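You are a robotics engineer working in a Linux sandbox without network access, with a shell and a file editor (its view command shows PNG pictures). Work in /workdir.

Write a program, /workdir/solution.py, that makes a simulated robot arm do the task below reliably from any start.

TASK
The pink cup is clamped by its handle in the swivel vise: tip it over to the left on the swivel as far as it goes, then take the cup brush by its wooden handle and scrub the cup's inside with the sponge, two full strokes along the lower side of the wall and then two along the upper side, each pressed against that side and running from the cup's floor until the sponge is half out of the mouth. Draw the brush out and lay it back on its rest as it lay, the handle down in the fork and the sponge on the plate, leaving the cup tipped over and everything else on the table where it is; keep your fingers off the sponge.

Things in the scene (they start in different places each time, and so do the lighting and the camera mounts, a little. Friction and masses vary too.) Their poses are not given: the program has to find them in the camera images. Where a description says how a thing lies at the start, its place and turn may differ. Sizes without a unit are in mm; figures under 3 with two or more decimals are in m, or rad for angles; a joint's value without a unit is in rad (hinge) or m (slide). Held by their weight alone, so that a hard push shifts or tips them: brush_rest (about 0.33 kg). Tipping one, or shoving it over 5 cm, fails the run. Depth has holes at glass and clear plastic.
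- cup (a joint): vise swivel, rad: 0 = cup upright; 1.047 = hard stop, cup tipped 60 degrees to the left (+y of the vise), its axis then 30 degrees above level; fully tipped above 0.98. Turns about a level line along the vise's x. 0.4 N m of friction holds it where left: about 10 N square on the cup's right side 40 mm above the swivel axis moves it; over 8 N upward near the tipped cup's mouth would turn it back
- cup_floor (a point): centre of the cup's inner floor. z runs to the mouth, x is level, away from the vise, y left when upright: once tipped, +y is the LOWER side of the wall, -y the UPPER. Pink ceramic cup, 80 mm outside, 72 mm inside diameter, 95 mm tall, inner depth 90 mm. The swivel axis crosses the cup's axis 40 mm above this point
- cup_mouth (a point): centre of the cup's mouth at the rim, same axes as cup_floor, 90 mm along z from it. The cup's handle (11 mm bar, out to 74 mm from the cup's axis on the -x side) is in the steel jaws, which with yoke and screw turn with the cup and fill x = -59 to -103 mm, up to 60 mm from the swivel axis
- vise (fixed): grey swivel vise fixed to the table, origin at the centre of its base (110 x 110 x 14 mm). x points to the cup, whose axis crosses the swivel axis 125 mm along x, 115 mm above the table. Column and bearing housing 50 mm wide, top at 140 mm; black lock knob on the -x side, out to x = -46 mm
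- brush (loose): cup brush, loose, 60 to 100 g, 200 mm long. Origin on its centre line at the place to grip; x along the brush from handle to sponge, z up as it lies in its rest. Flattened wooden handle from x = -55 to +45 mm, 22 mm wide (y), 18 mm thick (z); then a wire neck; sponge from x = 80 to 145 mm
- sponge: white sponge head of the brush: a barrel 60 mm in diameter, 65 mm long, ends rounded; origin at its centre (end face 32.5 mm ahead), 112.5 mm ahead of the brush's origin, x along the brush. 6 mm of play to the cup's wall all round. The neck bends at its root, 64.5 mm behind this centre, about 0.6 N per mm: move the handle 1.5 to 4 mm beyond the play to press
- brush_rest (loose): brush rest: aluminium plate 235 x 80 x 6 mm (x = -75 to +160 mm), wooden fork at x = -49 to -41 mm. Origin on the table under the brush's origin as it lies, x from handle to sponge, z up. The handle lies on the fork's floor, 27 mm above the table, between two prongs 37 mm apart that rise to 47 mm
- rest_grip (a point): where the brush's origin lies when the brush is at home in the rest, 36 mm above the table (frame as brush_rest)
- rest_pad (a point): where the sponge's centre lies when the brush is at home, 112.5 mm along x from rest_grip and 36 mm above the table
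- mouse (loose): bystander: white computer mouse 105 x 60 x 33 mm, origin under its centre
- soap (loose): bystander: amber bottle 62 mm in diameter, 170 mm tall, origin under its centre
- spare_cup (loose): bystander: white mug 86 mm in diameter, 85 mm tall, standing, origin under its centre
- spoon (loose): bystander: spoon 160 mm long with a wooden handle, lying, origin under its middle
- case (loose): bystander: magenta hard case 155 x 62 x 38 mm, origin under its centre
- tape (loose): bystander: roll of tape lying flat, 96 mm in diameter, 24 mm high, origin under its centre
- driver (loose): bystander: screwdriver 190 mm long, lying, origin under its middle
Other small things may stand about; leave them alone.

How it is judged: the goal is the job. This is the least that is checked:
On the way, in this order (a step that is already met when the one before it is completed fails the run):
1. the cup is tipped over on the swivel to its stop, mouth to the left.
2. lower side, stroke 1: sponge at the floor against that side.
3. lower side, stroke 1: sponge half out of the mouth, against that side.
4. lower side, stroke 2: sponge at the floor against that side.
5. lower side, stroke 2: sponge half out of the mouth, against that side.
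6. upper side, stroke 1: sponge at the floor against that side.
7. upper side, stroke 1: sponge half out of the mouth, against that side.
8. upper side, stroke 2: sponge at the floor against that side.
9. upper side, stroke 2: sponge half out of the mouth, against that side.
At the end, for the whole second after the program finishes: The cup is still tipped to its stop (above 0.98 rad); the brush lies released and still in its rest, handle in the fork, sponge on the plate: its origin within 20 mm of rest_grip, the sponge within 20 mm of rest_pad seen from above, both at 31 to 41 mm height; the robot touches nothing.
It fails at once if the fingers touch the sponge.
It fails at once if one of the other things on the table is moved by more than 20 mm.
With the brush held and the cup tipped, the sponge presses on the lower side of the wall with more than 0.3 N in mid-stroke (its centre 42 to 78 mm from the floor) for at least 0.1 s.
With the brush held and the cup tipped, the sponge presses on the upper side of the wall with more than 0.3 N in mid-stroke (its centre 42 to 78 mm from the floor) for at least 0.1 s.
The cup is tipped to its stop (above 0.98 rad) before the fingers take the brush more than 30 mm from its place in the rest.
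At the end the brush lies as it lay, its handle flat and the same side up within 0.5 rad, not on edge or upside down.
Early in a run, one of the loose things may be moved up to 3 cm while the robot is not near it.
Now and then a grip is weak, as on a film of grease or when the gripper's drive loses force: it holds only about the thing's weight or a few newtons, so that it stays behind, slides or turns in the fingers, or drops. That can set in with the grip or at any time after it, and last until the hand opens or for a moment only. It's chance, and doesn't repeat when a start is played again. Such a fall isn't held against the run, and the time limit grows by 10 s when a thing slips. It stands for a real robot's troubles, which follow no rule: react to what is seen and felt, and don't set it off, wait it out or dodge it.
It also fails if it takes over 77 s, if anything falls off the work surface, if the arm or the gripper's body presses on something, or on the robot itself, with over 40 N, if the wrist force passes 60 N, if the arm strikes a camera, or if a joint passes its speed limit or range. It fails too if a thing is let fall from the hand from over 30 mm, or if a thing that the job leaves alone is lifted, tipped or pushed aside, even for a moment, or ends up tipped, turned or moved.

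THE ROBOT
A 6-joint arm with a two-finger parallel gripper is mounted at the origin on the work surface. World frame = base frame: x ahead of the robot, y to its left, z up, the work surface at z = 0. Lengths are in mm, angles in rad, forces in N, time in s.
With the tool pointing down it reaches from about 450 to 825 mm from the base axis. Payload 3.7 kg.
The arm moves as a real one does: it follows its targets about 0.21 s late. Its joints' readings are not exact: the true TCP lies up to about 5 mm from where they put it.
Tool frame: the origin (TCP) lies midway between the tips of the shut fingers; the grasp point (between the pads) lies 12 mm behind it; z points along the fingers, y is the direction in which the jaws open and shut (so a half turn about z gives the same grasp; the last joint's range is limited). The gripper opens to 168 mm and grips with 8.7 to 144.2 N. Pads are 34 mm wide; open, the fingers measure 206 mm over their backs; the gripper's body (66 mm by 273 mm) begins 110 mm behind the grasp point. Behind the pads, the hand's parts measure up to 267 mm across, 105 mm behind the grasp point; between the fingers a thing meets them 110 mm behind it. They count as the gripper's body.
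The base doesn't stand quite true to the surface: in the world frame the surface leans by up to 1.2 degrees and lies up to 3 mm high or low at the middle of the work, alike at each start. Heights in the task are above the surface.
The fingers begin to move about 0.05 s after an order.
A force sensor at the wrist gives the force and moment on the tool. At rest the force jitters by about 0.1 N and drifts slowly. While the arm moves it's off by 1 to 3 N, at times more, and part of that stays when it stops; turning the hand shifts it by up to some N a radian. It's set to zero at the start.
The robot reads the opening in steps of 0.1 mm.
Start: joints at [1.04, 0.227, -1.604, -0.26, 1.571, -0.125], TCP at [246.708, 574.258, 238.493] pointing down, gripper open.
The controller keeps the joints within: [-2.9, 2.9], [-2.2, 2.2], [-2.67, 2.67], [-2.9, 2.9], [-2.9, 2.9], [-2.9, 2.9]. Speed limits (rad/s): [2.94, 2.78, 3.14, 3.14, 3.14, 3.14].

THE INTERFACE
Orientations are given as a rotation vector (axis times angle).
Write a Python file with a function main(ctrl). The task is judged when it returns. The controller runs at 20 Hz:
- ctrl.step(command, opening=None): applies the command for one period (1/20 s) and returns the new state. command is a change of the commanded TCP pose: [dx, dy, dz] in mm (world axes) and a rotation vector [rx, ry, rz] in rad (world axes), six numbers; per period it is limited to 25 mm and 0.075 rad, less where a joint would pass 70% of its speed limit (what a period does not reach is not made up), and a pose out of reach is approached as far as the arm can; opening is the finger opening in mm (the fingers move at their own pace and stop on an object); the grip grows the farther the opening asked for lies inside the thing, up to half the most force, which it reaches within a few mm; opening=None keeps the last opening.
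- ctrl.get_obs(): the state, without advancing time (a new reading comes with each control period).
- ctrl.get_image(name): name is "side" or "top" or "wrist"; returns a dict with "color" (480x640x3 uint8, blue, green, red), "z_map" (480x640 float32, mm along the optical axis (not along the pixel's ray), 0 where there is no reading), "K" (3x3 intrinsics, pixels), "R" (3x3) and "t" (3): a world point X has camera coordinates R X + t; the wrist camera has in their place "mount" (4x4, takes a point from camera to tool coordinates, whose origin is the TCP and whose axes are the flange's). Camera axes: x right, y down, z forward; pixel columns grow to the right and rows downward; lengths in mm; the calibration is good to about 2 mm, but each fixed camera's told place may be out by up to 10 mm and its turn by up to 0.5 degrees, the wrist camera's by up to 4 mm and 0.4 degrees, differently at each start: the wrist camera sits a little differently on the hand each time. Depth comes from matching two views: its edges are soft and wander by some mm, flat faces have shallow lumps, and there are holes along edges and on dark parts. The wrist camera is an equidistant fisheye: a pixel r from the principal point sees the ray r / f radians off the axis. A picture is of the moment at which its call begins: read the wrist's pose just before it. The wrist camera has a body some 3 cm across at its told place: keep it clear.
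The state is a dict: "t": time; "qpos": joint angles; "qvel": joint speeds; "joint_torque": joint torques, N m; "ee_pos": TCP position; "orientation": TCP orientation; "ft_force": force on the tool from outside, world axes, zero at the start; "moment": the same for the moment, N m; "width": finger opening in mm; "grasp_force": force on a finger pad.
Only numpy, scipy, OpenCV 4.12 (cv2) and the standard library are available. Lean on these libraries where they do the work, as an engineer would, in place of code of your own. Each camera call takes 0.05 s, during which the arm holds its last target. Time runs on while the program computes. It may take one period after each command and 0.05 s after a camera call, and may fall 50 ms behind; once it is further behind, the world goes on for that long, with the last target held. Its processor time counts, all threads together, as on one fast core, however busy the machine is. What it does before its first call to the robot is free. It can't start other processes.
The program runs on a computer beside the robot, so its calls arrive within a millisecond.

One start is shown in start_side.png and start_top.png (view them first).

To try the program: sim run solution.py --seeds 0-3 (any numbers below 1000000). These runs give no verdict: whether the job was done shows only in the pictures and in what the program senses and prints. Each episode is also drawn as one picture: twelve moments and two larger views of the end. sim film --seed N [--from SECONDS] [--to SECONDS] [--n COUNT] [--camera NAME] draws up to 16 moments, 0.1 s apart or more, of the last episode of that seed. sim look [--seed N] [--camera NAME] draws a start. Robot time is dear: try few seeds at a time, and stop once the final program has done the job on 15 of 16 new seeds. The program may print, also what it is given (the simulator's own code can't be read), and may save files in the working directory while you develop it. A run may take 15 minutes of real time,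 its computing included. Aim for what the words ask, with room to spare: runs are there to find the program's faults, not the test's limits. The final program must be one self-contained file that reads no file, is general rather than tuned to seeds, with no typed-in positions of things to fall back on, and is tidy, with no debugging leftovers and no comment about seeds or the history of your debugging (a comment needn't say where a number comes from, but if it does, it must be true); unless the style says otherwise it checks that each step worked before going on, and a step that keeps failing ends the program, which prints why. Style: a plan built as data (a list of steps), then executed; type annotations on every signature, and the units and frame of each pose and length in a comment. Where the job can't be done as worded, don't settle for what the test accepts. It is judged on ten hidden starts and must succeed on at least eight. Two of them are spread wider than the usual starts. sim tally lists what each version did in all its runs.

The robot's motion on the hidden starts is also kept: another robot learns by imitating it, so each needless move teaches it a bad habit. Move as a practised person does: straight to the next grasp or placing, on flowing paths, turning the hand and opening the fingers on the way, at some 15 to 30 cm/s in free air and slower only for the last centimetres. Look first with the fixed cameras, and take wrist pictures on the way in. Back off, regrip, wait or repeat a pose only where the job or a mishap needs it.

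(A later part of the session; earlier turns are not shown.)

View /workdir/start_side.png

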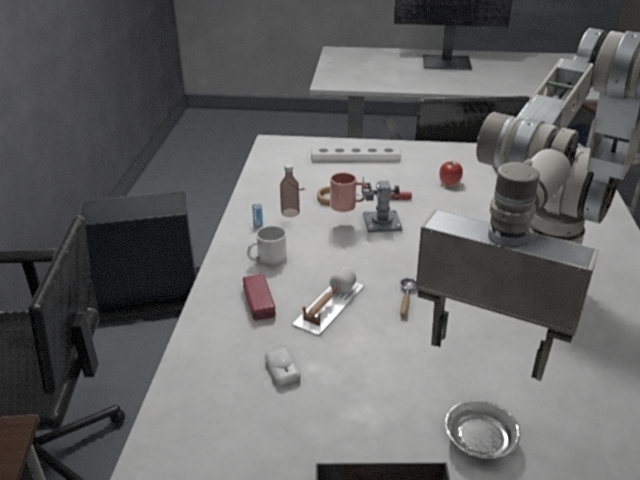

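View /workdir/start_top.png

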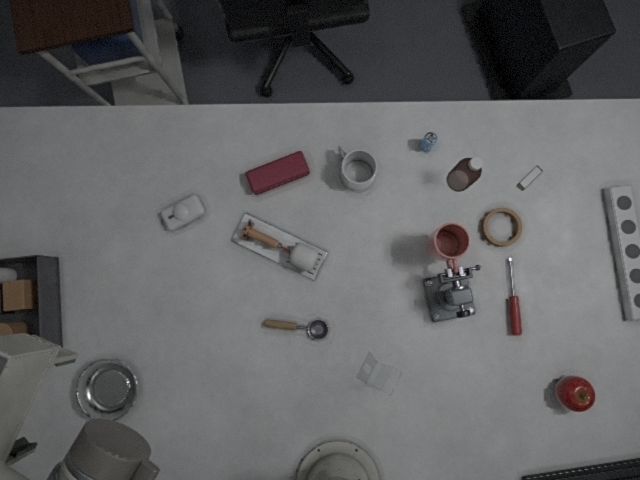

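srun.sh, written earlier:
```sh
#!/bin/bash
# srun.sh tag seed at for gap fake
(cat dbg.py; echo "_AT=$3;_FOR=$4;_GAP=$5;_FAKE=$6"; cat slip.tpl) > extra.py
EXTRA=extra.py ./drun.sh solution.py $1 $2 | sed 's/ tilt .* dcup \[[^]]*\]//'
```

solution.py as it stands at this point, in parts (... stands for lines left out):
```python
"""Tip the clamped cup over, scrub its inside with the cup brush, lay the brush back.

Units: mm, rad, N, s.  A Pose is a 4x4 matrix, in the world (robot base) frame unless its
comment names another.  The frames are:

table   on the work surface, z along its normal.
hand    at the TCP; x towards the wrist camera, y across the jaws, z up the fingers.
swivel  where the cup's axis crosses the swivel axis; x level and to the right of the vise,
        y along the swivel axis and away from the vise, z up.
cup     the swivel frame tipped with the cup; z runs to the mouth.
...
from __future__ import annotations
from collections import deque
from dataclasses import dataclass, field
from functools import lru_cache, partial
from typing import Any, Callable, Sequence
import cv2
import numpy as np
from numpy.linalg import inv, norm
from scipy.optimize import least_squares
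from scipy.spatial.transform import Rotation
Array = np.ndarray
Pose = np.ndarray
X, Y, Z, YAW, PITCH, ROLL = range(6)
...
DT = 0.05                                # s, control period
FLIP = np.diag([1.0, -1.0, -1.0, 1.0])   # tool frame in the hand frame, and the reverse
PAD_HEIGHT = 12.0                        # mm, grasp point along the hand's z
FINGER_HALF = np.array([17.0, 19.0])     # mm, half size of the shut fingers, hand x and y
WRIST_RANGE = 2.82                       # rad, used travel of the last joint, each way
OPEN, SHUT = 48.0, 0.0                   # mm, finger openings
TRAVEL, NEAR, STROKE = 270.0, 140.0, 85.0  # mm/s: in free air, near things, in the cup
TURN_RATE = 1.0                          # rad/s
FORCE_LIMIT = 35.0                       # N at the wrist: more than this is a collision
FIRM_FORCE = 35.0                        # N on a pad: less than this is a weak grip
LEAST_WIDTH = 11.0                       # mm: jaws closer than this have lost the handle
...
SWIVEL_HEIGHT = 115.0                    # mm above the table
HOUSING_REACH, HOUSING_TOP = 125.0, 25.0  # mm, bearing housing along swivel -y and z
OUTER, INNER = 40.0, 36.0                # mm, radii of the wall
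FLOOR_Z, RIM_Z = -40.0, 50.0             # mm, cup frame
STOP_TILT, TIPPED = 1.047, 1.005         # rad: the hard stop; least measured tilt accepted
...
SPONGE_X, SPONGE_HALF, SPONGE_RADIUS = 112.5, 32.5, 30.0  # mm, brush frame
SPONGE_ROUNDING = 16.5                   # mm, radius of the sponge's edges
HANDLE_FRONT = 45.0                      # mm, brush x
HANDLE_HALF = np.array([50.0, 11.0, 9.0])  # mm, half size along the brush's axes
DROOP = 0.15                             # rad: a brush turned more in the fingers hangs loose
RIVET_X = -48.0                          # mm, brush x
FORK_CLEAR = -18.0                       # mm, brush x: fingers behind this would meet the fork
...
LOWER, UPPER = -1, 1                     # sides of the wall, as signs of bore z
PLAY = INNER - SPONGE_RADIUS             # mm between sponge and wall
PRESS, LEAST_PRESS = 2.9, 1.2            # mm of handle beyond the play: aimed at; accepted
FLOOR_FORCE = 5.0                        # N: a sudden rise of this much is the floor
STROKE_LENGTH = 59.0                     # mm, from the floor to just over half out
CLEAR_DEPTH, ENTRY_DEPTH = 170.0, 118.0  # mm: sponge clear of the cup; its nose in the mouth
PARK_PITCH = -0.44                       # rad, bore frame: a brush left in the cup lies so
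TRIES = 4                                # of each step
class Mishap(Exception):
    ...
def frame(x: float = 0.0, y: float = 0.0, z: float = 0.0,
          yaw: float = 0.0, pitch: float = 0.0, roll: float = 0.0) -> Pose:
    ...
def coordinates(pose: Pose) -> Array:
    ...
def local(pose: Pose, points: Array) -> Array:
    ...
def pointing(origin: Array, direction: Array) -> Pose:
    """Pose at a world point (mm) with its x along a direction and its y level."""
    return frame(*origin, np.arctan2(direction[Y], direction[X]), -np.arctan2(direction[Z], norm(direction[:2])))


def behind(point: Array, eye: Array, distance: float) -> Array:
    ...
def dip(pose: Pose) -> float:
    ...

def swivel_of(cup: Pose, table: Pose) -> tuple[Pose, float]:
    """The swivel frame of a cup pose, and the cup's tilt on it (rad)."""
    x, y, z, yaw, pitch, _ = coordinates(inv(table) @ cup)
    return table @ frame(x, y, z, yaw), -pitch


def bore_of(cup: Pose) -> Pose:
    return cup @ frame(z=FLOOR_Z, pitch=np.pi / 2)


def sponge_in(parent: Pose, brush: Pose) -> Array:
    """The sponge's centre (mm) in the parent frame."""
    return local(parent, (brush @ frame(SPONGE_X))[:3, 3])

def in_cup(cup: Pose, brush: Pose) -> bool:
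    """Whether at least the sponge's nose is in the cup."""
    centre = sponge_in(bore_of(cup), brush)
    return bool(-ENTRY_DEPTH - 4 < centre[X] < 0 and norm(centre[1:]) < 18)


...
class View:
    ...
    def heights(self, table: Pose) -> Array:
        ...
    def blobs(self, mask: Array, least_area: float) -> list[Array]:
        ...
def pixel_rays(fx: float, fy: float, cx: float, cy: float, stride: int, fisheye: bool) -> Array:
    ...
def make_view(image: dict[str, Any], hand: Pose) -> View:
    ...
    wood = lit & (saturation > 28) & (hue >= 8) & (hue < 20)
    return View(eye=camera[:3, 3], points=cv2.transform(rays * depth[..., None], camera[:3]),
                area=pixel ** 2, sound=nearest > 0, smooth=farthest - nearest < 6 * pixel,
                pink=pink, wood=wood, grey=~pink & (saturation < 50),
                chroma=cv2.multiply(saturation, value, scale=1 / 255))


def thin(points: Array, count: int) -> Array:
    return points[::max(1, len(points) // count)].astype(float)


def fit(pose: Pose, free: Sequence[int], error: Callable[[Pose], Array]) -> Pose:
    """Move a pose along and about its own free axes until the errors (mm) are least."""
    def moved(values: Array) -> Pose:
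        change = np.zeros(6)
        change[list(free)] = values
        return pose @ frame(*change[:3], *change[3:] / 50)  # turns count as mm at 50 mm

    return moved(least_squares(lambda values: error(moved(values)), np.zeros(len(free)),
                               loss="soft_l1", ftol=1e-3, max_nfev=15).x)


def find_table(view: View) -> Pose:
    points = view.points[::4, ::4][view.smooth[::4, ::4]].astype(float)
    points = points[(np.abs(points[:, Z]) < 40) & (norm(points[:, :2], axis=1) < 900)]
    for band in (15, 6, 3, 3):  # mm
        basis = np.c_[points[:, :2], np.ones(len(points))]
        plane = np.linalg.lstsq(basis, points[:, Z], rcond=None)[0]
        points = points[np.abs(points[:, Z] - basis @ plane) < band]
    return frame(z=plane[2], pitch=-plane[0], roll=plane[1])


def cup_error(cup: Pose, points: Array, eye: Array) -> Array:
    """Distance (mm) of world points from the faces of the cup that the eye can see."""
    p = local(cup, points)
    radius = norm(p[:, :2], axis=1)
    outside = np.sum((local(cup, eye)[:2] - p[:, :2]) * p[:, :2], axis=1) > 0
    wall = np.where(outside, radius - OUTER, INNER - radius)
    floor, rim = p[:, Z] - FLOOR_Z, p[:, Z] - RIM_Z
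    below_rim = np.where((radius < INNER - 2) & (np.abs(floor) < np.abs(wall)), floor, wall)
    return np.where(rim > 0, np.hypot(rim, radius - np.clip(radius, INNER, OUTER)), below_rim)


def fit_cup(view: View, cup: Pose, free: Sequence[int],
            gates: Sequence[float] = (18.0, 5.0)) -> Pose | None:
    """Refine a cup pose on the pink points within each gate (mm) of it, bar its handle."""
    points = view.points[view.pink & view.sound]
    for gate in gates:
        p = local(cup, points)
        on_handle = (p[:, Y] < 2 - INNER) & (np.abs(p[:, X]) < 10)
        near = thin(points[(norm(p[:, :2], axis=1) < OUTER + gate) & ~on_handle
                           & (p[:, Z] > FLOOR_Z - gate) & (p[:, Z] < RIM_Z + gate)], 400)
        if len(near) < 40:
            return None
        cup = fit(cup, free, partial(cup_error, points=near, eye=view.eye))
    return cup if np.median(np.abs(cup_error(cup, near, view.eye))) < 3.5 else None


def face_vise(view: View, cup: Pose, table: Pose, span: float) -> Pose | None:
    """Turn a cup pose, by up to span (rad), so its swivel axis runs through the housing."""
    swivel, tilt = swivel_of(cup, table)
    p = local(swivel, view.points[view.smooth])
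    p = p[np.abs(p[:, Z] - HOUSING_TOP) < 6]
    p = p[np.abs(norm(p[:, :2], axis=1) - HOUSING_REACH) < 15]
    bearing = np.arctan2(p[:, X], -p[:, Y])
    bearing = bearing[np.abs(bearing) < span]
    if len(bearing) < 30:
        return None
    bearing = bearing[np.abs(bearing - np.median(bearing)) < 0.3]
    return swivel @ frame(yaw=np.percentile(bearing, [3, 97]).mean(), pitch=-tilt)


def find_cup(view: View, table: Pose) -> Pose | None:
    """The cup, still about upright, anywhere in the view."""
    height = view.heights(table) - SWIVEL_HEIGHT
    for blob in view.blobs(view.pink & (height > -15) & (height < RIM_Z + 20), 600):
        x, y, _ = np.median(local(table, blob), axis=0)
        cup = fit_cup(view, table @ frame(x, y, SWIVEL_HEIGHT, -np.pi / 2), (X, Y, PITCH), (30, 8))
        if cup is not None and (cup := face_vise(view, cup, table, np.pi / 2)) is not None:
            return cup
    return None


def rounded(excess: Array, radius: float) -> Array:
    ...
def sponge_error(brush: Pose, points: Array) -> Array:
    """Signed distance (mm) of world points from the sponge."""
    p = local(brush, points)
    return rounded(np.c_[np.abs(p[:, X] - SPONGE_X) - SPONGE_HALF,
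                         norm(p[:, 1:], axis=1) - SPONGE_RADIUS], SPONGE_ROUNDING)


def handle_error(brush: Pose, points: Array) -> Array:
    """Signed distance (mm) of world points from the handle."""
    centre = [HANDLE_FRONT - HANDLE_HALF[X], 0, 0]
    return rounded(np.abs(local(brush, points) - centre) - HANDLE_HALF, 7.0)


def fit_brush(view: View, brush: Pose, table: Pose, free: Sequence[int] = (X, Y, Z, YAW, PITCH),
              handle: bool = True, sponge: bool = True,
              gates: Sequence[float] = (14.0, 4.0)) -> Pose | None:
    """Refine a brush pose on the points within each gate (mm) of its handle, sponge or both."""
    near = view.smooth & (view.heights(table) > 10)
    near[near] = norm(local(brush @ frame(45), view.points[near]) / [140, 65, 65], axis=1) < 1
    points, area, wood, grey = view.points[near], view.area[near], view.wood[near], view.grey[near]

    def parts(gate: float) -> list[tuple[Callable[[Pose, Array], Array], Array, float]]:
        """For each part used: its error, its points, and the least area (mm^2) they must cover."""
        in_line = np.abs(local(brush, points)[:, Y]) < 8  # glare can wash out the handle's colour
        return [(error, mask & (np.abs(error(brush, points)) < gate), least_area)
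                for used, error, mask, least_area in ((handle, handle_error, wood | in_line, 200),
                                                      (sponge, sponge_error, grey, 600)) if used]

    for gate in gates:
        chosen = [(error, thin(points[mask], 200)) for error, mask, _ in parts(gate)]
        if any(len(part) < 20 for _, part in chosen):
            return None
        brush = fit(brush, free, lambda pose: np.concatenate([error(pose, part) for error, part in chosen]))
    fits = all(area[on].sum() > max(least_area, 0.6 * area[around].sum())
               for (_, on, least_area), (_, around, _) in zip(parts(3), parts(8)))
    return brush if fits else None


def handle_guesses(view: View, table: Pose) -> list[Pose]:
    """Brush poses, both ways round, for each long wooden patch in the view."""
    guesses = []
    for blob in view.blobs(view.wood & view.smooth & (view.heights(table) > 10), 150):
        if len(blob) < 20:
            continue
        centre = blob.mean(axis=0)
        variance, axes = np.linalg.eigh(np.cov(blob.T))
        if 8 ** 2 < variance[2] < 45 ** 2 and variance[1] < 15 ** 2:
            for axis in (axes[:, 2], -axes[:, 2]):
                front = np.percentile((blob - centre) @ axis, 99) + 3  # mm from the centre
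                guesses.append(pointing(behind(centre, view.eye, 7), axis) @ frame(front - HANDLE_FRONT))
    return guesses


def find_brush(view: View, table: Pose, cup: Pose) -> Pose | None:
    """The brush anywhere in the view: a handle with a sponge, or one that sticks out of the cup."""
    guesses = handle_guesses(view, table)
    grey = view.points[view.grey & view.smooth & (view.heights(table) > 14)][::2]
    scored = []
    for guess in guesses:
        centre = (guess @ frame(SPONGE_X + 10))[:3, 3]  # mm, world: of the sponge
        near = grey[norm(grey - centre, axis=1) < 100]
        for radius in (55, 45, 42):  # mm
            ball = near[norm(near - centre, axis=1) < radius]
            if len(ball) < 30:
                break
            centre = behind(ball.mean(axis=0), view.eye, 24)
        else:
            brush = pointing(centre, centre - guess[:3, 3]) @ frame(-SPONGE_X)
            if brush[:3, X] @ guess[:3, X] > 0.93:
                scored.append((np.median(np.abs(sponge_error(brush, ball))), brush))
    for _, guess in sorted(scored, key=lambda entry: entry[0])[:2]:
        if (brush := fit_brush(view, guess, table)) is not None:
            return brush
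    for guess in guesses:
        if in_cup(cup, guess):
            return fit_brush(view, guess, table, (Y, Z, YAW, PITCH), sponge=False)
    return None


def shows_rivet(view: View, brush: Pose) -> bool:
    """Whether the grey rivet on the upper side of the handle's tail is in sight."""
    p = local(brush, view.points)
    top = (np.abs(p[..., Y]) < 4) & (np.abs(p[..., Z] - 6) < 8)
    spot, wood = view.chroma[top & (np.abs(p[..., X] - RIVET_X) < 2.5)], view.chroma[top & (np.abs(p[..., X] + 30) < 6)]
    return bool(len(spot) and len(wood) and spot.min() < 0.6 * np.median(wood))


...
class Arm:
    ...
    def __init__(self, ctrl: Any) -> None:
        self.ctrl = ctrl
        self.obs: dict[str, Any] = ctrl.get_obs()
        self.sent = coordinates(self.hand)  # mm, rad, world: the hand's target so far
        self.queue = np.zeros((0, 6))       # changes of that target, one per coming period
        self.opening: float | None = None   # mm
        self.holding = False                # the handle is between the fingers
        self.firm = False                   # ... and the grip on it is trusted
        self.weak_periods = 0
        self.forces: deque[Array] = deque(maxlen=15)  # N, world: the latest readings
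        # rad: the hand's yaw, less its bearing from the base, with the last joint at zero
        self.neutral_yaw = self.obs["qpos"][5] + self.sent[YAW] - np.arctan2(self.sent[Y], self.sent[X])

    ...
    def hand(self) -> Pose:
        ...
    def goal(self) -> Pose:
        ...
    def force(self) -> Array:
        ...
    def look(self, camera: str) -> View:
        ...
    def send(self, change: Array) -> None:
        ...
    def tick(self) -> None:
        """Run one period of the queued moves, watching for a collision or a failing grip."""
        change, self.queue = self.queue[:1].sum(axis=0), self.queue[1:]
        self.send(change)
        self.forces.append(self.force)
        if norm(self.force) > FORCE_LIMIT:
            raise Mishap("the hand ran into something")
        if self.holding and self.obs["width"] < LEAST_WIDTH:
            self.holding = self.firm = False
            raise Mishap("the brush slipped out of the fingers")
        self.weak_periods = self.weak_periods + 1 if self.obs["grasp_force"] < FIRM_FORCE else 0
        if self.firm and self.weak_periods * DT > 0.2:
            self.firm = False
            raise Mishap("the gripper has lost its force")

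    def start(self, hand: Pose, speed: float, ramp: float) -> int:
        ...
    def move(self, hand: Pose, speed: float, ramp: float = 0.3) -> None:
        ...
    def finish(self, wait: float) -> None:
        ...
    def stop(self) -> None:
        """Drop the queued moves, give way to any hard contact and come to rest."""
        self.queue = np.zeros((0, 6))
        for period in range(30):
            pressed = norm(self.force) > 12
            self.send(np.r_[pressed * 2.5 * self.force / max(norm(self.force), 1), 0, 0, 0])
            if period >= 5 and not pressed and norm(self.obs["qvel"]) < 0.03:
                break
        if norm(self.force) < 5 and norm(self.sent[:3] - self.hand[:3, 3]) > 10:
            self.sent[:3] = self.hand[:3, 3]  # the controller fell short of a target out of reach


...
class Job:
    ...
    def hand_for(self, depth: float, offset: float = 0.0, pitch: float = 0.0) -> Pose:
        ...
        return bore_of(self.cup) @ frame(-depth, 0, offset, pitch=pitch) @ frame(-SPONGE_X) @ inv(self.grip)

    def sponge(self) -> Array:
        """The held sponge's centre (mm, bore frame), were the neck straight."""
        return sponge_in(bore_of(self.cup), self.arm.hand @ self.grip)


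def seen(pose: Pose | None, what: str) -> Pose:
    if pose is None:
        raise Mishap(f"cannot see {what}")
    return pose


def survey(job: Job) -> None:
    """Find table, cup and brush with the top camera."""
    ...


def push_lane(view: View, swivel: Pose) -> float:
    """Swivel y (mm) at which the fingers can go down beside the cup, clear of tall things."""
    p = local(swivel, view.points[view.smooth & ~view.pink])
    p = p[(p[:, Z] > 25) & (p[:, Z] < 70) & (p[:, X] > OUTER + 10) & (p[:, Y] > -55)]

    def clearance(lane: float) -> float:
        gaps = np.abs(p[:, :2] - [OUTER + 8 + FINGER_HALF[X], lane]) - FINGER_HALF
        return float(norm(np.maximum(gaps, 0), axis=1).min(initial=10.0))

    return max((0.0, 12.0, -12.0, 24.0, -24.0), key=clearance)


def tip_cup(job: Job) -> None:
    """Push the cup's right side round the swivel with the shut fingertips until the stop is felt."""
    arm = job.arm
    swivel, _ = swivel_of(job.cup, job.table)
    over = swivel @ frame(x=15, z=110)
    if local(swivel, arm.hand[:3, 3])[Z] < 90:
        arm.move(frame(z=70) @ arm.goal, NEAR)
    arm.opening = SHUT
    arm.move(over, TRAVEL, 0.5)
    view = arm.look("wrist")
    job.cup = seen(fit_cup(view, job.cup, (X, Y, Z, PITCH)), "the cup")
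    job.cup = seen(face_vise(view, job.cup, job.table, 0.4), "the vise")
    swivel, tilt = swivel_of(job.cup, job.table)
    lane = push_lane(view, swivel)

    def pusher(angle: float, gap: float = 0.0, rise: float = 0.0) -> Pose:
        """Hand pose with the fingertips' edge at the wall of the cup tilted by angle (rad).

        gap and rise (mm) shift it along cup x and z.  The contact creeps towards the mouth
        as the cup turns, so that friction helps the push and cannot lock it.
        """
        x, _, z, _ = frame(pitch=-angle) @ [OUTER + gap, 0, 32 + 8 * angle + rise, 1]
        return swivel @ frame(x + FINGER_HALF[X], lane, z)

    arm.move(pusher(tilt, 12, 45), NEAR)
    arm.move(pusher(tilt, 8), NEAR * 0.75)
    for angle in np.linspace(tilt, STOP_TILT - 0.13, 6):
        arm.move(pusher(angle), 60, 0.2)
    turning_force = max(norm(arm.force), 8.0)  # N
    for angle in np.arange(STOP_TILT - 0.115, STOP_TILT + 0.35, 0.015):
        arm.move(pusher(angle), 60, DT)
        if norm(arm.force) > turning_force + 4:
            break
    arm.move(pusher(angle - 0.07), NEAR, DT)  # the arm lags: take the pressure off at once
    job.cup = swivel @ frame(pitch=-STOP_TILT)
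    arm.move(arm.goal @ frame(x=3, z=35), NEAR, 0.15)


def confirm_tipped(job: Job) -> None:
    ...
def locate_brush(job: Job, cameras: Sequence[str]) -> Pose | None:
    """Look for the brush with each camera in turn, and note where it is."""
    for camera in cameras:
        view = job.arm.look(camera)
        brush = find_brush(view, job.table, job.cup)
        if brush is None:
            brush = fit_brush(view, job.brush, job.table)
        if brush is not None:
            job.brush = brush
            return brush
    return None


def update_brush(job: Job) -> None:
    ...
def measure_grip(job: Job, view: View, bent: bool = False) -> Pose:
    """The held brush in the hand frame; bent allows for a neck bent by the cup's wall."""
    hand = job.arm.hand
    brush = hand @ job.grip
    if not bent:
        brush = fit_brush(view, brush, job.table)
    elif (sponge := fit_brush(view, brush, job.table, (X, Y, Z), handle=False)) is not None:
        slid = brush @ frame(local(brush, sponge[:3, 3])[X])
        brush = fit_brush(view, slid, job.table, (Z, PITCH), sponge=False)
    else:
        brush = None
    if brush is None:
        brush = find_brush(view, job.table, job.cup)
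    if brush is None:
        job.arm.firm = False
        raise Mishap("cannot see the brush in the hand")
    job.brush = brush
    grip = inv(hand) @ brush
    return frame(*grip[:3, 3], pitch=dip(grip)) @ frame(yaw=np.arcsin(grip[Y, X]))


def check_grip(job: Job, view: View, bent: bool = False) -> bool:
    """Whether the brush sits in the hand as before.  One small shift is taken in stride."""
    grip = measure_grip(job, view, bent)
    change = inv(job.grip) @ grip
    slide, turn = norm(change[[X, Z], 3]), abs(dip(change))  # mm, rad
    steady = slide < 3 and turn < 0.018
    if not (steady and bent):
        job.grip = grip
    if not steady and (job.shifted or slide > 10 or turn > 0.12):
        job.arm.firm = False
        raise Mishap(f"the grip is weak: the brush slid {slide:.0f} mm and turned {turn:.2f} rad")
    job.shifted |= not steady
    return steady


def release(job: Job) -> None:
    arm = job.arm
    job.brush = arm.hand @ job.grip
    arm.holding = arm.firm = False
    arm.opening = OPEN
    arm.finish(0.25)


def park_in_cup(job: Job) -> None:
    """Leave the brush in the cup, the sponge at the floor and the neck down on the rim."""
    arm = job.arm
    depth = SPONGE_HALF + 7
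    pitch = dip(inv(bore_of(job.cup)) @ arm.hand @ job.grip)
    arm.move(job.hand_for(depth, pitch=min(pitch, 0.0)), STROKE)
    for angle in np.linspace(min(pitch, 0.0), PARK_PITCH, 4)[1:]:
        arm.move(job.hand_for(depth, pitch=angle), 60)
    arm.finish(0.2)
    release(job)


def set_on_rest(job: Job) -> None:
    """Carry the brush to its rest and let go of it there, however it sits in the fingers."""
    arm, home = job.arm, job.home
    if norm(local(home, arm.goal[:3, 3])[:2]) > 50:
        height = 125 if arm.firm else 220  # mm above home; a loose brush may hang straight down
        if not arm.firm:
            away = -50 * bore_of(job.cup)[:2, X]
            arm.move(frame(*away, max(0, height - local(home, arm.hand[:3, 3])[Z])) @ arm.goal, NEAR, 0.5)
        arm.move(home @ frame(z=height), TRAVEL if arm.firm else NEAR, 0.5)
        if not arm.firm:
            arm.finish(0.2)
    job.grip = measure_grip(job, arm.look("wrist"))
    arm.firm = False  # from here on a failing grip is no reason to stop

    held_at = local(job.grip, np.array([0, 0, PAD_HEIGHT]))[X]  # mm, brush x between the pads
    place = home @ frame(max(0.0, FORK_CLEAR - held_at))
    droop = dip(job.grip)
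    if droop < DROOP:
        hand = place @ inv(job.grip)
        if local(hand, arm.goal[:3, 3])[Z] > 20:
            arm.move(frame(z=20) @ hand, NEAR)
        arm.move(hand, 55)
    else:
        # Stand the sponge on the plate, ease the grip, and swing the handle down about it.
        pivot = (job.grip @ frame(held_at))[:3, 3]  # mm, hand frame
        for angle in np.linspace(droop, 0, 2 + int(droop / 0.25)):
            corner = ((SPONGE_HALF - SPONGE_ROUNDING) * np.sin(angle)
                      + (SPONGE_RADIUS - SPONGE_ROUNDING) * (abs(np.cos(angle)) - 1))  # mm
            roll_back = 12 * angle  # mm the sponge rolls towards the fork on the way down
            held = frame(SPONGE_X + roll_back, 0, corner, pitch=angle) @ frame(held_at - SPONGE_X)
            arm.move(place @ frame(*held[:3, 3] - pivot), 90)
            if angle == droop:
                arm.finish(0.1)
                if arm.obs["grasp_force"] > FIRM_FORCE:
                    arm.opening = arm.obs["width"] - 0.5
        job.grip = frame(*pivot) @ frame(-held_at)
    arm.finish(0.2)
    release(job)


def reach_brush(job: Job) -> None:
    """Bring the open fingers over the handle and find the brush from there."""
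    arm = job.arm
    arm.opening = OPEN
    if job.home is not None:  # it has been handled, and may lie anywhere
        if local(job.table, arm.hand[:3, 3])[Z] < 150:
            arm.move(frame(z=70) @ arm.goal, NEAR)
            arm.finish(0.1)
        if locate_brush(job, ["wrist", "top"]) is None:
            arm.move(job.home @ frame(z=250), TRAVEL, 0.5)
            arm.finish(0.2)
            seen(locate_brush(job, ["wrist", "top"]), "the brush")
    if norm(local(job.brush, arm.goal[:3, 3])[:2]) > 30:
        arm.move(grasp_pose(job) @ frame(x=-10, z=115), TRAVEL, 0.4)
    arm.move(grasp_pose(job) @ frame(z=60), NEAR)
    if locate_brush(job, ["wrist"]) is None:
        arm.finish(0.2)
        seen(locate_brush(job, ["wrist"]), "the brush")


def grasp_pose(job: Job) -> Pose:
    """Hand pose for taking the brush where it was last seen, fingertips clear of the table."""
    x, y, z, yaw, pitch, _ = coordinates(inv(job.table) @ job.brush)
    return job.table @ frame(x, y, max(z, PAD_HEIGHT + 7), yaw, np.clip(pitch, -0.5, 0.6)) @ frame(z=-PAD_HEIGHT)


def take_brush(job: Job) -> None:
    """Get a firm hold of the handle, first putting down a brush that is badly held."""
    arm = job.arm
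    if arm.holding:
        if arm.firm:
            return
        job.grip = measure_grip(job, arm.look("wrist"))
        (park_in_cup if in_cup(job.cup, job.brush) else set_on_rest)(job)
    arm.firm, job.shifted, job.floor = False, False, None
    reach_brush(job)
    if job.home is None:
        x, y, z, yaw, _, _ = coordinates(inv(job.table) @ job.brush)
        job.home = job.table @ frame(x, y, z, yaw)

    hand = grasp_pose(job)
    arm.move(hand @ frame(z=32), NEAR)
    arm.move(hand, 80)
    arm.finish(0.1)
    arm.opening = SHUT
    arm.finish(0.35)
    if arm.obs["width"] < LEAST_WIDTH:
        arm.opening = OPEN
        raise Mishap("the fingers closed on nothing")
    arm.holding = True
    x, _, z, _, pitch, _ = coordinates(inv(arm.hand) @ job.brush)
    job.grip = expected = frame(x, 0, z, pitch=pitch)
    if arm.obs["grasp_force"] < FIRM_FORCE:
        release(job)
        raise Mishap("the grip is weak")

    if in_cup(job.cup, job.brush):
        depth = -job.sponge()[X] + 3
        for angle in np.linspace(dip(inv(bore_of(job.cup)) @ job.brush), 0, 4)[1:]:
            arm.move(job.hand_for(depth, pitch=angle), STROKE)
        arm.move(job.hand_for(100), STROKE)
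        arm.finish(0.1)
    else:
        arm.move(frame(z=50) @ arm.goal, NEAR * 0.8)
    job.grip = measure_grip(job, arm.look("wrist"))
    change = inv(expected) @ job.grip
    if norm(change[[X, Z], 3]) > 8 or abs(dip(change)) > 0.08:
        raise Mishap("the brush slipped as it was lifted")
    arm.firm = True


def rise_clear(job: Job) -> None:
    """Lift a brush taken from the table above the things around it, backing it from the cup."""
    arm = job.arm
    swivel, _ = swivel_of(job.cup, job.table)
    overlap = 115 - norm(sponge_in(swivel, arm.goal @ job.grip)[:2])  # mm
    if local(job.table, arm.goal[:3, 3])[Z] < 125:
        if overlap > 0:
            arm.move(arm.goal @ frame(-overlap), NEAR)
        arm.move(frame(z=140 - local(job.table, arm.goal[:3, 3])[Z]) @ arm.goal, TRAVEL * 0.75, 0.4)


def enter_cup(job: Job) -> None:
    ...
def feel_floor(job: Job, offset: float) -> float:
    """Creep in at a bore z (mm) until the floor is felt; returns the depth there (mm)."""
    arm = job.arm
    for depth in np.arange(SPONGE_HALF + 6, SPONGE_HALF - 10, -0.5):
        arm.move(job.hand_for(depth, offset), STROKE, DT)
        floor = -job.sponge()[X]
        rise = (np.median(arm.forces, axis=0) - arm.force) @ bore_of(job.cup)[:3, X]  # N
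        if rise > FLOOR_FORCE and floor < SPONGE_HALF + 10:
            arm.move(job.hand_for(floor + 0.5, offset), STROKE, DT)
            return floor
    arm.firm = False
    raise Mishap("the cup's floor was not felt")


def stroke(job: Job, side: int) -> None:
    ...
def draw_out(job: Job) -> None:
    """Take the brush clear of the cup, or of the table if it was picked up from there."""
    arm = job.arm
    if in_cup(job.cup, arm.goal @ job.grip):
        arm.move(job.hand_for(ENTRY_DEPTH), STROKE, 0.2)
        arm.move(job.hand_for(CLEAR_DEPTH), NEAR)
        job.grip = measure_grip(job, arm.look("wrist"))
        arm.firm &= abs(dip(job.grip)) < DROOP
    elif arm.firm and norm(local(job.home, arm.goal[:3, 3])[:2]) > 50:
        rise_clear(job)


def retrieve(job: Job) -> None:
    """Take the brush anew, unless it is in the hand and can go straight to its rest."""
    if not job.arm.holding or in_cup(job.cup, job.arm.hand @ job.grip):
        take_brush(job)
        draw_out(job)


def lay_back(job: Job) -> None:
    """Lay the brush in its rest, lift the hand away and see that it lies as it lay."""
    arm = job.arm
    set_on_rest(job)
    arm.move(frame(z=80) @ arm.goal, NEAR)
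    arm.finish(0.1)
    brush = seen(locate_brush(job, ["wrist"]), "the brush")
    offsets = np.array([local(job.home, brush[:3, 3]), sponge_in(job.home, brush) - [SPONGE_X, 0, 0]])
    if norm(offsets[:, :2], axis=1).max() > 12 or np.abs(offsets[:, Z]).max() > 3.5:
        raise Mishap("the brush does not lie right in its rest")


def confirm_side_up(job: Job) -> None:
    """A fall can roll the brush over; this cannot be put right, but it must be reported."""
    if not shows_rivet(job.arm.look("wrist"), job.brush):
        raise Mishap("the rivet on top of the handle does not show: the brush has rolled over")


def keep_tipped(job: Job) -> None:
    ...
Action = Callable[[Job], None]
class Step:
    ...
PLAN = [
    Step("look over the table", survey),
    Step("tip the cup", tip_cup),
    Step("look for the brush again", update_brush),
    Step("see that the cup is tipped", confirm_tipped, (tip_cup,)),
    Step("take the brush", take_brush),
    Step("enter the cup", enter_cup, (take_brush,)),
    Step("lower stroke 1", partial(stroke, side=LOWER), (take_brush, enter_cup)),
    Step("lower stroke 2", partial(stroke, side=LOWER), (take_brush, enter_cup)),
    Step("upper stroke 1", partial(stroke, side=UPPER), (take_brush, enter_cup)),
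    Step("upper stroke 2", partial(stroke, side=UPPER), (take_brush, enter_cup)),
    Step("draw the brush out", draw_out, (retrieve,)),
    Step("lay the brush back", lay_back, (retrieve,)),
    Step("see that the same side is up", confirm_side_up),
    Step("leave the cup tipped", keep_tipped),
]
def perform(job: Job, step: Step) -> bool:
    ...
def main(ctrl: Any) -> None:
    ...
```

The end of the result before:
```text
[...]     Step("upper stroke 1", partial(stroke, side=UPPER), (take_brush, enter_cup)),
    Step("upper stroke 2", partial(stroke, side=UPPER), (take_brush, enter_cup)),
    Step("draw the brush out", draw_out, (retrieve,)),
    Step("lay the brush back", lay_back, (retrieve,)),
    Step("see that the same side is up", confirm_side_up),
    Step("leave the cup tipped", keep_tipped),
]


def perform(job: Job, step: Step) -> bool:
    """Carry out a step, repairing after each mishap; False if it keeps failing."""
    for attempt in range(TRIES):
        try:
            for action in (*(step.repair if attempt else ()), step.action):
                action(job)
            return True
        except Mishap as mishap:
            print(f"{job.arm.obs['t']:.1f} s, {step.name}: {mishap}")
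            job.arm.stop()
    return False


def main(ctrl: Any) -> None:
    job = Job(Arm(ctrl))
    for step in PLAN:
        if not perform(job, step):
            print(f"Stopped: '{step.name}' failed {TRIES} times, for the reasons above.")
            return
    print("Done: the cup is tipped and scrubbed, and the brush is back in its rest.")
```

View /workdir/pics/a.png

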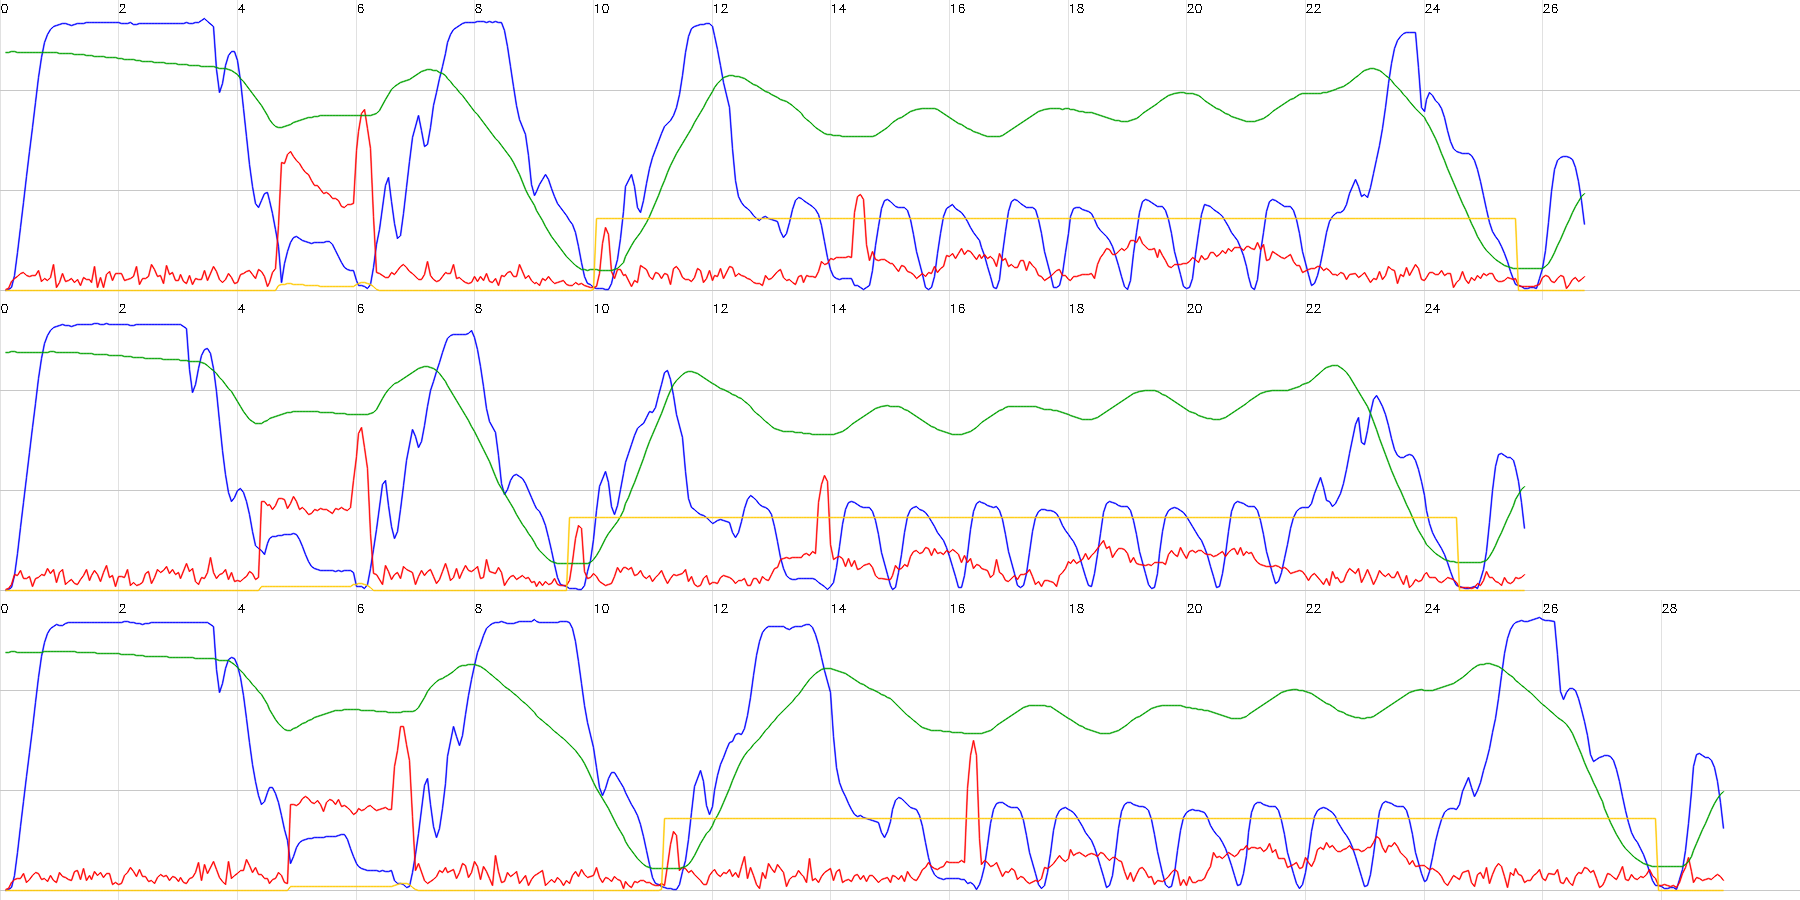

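```bash
cd /workdir; python3 - <<'E'
s=open('solution.py').read()
def rep(a,b):
    global s
    assert s.count(a)==1,a
    s=s.replace(a,b)
rep('''            self.firm = False
            raise Mishap("the gripper has lost its force")''','''            raise Mishap("the gripper has lost its force")''')
rep('''        if norm(self.force) < 5 and norm(self.sent''','''        self.firm = self.firm and self.obs["grasp_force"] >= FIRM_FORCE
        if norm(self.force) < 5 and norm(self.sent''')
rep('''    if norm(local(home, arm.goal[:3, 3])[:2]) > 50:
        height''','''    offset = coordinates(inv(home) @ arm.goal)  # mm, rad: the hand in the home frame
    if norm(offset[:2]) > 50 or abs(offset[YAW]) > 0.25:
        height''')
rep("    elif arm.firm and norm(local(job.home, arm.goal[:3, 3])[:2]) > 50:","    elif arm.firm:")
rep('''    if not job.arm.holding or in_cup(job.cup, job.arm.hand @ job.grip):
        take_brush(job)
        draw_out(job)''','''    if not job.arm.holding or in_cup(job.cup, job.arm.hand @ job.grip):
        take_brush(job)
        draw_out(job)''')
# comments: units and frames
rep('''comment names another.  The frames are:''','''comment names another.  In "pose @ frame(...)" the lengths are mm along that pose's own axes;
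in "frame(...) @ pose" they are mm along the world's.  The frames are:''')
rep('''def bore_of(cup: Pose) -> Pose:
''','''def bore_of(cup: Pose) -> Pose:
    """The bore frame of a cup pose."""
''')
rep("centre = sponge_in(bore_of(cup), brush)\n","centre = sponge_in(bore_of(cup), brush)  # mm, bore frame\n")
rep('''def thin(points: Array, count: int) -> Array:
''','''def thin(points: Array, count: int) -> Array:
    """An even sample of about count points."""
''')
rep('''def find_table(view: View) -> Pose:
''','''def find_table(view: View) -> Pose:
    """The table frame, from a plane through the low points (mm, world) within the arm's reach."""
''')
rep("    p = local(cup, points)\n    radius","    p = local(cup, points)  # mm, cup frame\n    radius")
rep("        p = local(cup, points)\n        on_handle","        p = local(cup, points)  # mm, cup frame\n        on_handle")
rep("p = local(swivel, view.points[view.smooth])\n","p = local(swivel, view.points[view.smooth])  # mm, swivel frame\n")
rep('''    """The cup, still about upright, anywhere in the view."""
    height = view.heights(table) - SWIVEL_HEIGHT
''','''    """The cup, still about upright, anywhere in the view; its vise is on the robot's side of it."""
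    height = view.heights(table) - SWIVEL_HEIGHT  # mm above the swivel axis
''')
rep("x, y, _ = np.median(local(table, blob), axis=0)\n","x, y, _ = np.median(local(table, blob), axis=0)  # mm, table frame\n")
rep("    p = local(brush, points)\n    return rounded","    p = local(brush, points)  # mm, brush frame\n    return rounded")
rep("HANDLE_HALF[X], 0, 0]\n","HANDLE_HALF[X], 0, 0]  # mm, brush frame\n")
rep('''    near = view.smooth & (view.heights(table) > 10)
''','''    # Keep what stands above the rest's plate, within an ellipsoid (mm, brush frame) round the brush.
    near = view.smooth & (view.heights(table) > 10)
''')
rep("        centre = blob.mean(axis=0)\n        variance, axes = np.linalg.eigh(np.cov(blob.T))\n","        centre = blob.mean(axis=0)  # mm, world\n        variance, axes = np.linalg.eigh(np.cov(blob.T))  # mm^2, least first\n")
rep("(view.heights(table) > 14)][::2]\n","(view.heights(table) > 14)][::2]  # mm, world\n")
rep('''    p = local(brush, view.points)
''','''    p = local(brush, view.points)  # mm, brush frame
''')
rep('''    spot, wood = view.chroma[top & (np.abs(p[..., X] - RIVET_X) < 2.5)], view.chroma[top & (np.abs(p[..., X] + 30) < 6)]
''','''    spot = view.chroma[top & (np.abs(p[..., X] - RIVET_X) < 2.5)]
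    wood = view.chroma[top & (np.abs(p[..., X] + 30) < 6)]
''')
rep("            pressed = norm(self.force) > 12\n            self.send(np.r_[pressed * 2.5 * self.force / max(norm(self.force), 1), 0, 0, 0])\n",
"            pressed = norm(self.force) > 12  # N\n            give = 2.5 * self.force / norm(self.force) if pressed else np.zeros(3)  # mm, world\n            self.send(np.r_[give, 0, 0, 0])\n")
rep("view.points[view.smooth & ~view.pink])\n","view.points[view.smooth & ~view.pink])  # mm, swivel frame\n")
rep('''    def clearance(lane: float) -> float:
''','''    def clearance(lane: float) -> float:
        """Room (mm) round the fingers in a lane; 10 mm is enough."""
''')
rep('''    over = swivel @ frame(x=15, z=110)
    if local(swivel, arm.hand[:3, 3])[Z] < 90:
        arm.move(frame(z=70) @ arm.goal, NEAR)
    arm.opening = SHUT
    arm.move(over, TRAVEL, 0.5)
''','''    if local(swivel, arm.hand[:3, 3])[Z] < 90:  # mm above the swivel axis: too low to cross the cup
        arm.move(frame(z=70) @ arm.goal, NEAR)
    arm.opening = SHUT
    arm.move(swivel @ frame(x=15, z=110), TRAVEL, 0.5)
''')
rep("32 + 8 * angle + rise, 1]\n","32 + 8 * angle + rise, 1]  # mm, swivel frame\n")
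rep('''    job.brush = brush
    grip = inv(hand) @ brush
''','''    job.brush = brush
    grip = inv(hand) @ brush  # hand frame
''')
rep("    change = inv(job.grip) @ grip\n","    change = inv(job.grip) @ grip  # brush frame\n")
rep('''def release(job: Job) -> None:
''','''def release(job: Job) -> None:
    """Open the fingers where they are."""
''')
rep("    depth = SPONGE_HALF + 7\n    pitch = dip(inv(bore_of(job.cup)) @ arm.hand @ job.grip)\n","    depth = SPONGE_HALF + 7  # mm\n    pitch = dip(inv(bore_of(job.cup)) @ arm.hand @ job.grip)  # rad, bore frame\n")
rep("the sponge at the floor and the neck down on the rim.","the sponge near the floor and the handle lowered to about level.")
rep('''            away = -50 * bore_of(job.cup)[:2, X]
            arm.move(frame(*away, max(0, height - local(home, arm.hand[:3, 3])[Z])) @ arm.goal, NEAR, 0.5)
''','''            away = -50 * bore_of(job.cup)[:2, X]  # mm, world x and y: back from the cup's mouth
            arm.move(frame(*away, max(0.0, height - offset[Z])) @ arm.goal, NEAR, 0.5)
''')
rep("    place = home @ frame(max(0.0, FORK_CLEAR - held_at))\n    droop = dip(job.grip)\n","    place = home @ frame(max(0.0, FORK_CLEAR - held_at))  # world: where the brush will lie\n    droop = dip(job.grip)  # rad\n")
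rep("        hand = place @ inv(job.grip)\n","        hand = place @ inv(job.grip)  # world\n")
rep('''            corner = ((SPONGE_HALF - SPONGE_ROUNDING) * np.sin(angle)
                      + (SPONGE_RADIUS - SPONGE_ROUNDING) * (abs(np.cos(angle)) - 1))  # mm
''','''            # mm by which the sponge's centre stands higher than at home, on its rounded edge
            raised = ((SPONGE_HALF - SPONGE_ROUNDING) * np.sin(angle)
                      + (SPONGE_RADIUS - SPONGE_ROUNDING) * (abs(np.cos(angle)) - 1))
''')
rep('''            held = frame(SPONGE_X + roll_back, 0, corner, pitch=angle) @ frame(held_at - SPONGE_X)
            arm.move(place @ frame(*held[:3, 3] - pivot), 90)''','''            sponge = frame(SPONGE_X + roll_back, 0, raised, pitch=angle)  # in the frame of place
            arm.move(place @ frame(*(sponge @ frame(held_at - SPONGE_X))[:3, 3] - pivot), 90)''')
rep("[Z] < 150:\n","[Z] < 150:  # mm above the table: too low for a view\n")
rep("    if norm(local(job.brush, arm.goal[:3, 3])[:2]) > 30:\n","    if norm(local(job.brush, arm.goal[:3, 3])[:2]) > 30:  # mm, brush frame: not yet over it\n")
rep('''    x, y, z, yaw, pitch, _ = coordinates(inv(job.table) @ job.brush)
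    return job.table @ frame(x, y, max(z, PAD_HEIGHT + 7), yaw, np.clip(pitch, -0.5, 0.6)) @ frame(z=-PAD_HEIGHT)
''','''    x, y, z, yaw, pitch, _ = coordinates(inv(job.table) @ job.brush)  # mm, rad, table frame
    pads = job.table @ frame(x, y, max(z, PAD_HEIGHT + 7), yaw, np.clip(pitch, -0.5, 0.6))  # world
    return pads @ frame(z=-PAD_HEIGHT)
''')
rep("yaw, _, _ = coordinates(inv(job.table) @ job.brush)\n","yaw, _, _ = coordinates(inv(job.table) @ job.brush)  # mm, rad, table frame\n")
rep("    hand = grasp_pose(job)\n","    hand = grasp_pose(job)  # world\n")
rep("coordinates(inv(arm.hand) @ job.brush)\n","coordinates(inv(arm.hand) @ job.brush)  # mm, rad, hand frame\n")
rep("        depth = -job.sponge()[X] + 3\n","        depth = -job.sponge()[X] + 3  # mm\n")
rep("    change = inv(expected) @ job.grip\n","    change = inv(expected) @ job.grip  # brush frame\n")
rep('''    overlap = 115 - norm(sponge_in(swivel, arm.goal @ job.grip)[:2])  # mm
    if local(job.table, arm.goal[:3, 3])[Z] < 125:
''','''    overlap = 115 - norm(sponge_in(swivel, arm.goal @ job.grip)[:2])  # mm, sponge under the cup
    height = local(job.table, arm.goal[:3, 3])[Z]  # mm, TCP above the table
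    if height < 125:
''')
rep("frame(z=140 - local(job.table, arm.goal[:3, 3])[Z]) @ arm.goal","frame(z=140 - height) @ arm.goal")
rep("        floor = -job.sponge()[X]\n","        floor = -job.sponge()[X]  # mm\n")
rep("    offsets = np.array([local","    # mm, home frame: how far the place to grip and the sponge lie from where they lay\n    offsets = np.array([local")
rep('''    return frame(*origin, np.arctan2(direction[Y], direction[X]), -np.arctan2(direction[Z], norm(direction[:2])))''','''    x, y, z = direction
    return frame(*origin, np.arctan2(y, x), -np.arctan2(z, np.hypot(x, y)))''')
rep('''def seen(pose: Pose | None, what: str) -> Pose:
''','''def seen(pose: Pose | None, what: str) -> Pose:
    """The pose of a thing that must have been found."""
''')
rep("this cannot be put right, but it must be reported.","the program cannot turn it back, but must say so.")
open('solution.py','w').write(s)
E
awk 'length>112' solution.py; sed -i "s/s\/ tilt .\* dcup/s\/ tilt .* dcup/" srun.sh
F='^seed.*ran|peaks|[0-9] s, [a-z]|Done|Stop|Error|loose|back \(|Trace'
./srun.sh y1 40 14.3 99 21.97 1 | grep -E "$F" | cut -c1-150; ./srun.sh y2 41 6.0 99 21.94 0 | grep -E "$F"| cut -c1-150;  ./srun.sh y3 33 0.1 99 21.97 1 | grep -E "$F"| cut -c1-150; ./srun.sh y4 34 7.6 99 21.97 1 | grep -E "$F"| cut -c1-150; sim tally | tail -5
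```

```text
seed 40: ran (28.1 s)
  peaks (forces smoothed over 0.04 s; joint_speed as a share of its limit): {'wrist_N': 17.67, 'joint_speed': 0.21}
       [loose until 25.50 from 24.35]
    26.70 lay the brush back ('home', [-1.4, 0.3, 0.0, 0.2, 0.5, 0.1], [524.3, 136.2, 30.5, -91.8, -1.2, -0.1])
    Done: the cup is tipped and scrubbed, and the brush is back in its rest.
seed 41: ran (35.65 s)
  peaks (forces smoothed over 0.04 s; joint_speed as a share of its limit): {'wrist_N': 15.71, 'joint_speed': 0.3}
    16.0 s, lower stroke 2: the gripper has lost its force
       [loose until 17.65 from 15.60]
    34.25 lay the brush back ('home', [-1.0, -0.1, 0.1, -0.5, 0.0, -0.2], [589.1, 141.5, 37.0, -89.9, -0.6, 0.2])
    Done: the cup is tipped and scrubbed, and the brush is back in its rest.
seed 33: ran (34.2 s)
  peaks (forces smoothed over 0.04 s; joint_speed as a share of its limit): {'wrist_N': 12.82, 'joint_speed': 0.29}
    11.1 s, take the brush: the brush slipped as it was lifted
       [loose until 12.90 from 10.70]
    32.80 lay the brush back ('home', [0.0, 0.2, 0.1, -0.0, 0.2, -0.7], [552.8, 293.0, 32.5, -117.1, -0.8, 0.7])
    Done: the cup is tipped and scrubbed, and the brush is back in its rest.
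seed 34: ran (39.05 s)
  peaks (forces smoothed over 0.04 s; joint_speed as a share of its limit): {'wrist_N': 14.77, 'joint_speed': 0.29}
    19.6 s, upper stroke 1: the brush shifted in the fingers
    20.7 s, upper stroke 1: the grip is weak: the brush slid 1 mm and turned 0.04 rad
       [loose until 23.15 from 17.60]
    37.65 lay the brush back ('home', [-0.5, 0.9, -0.2, -1.3, 0.5, -0.5], [465.6, 152.8, 34.9, -84.3, -1.2, 0.4])
    Done: the cup is tipped and scrubbed, and the brush is back in its rest.
version 19, dev.py: 1 runs, on seeds 40; peak wrist force 18 N, highest fall 0 mm, largest shift of a thing to be left alone 0 mm
version 20, dev.py: 1 runs, on seeds 41; peak wrist force 16 N, highest fall 0 mm, largest shift of a thing to be left alone 0 mm
version 21, dev.py: 1 runs, on seeds 33; peak wrist force 13 N, highest fall 0 mm, largest shift of a thing to be left alone 0 mm
version 22, dev.py: 1 runs, on seeds 34; peak wrist force 15 N, highest fall 0 mm, largest shift of a thing to be left alone 0 mm
The program as it stands hasn't run.
```

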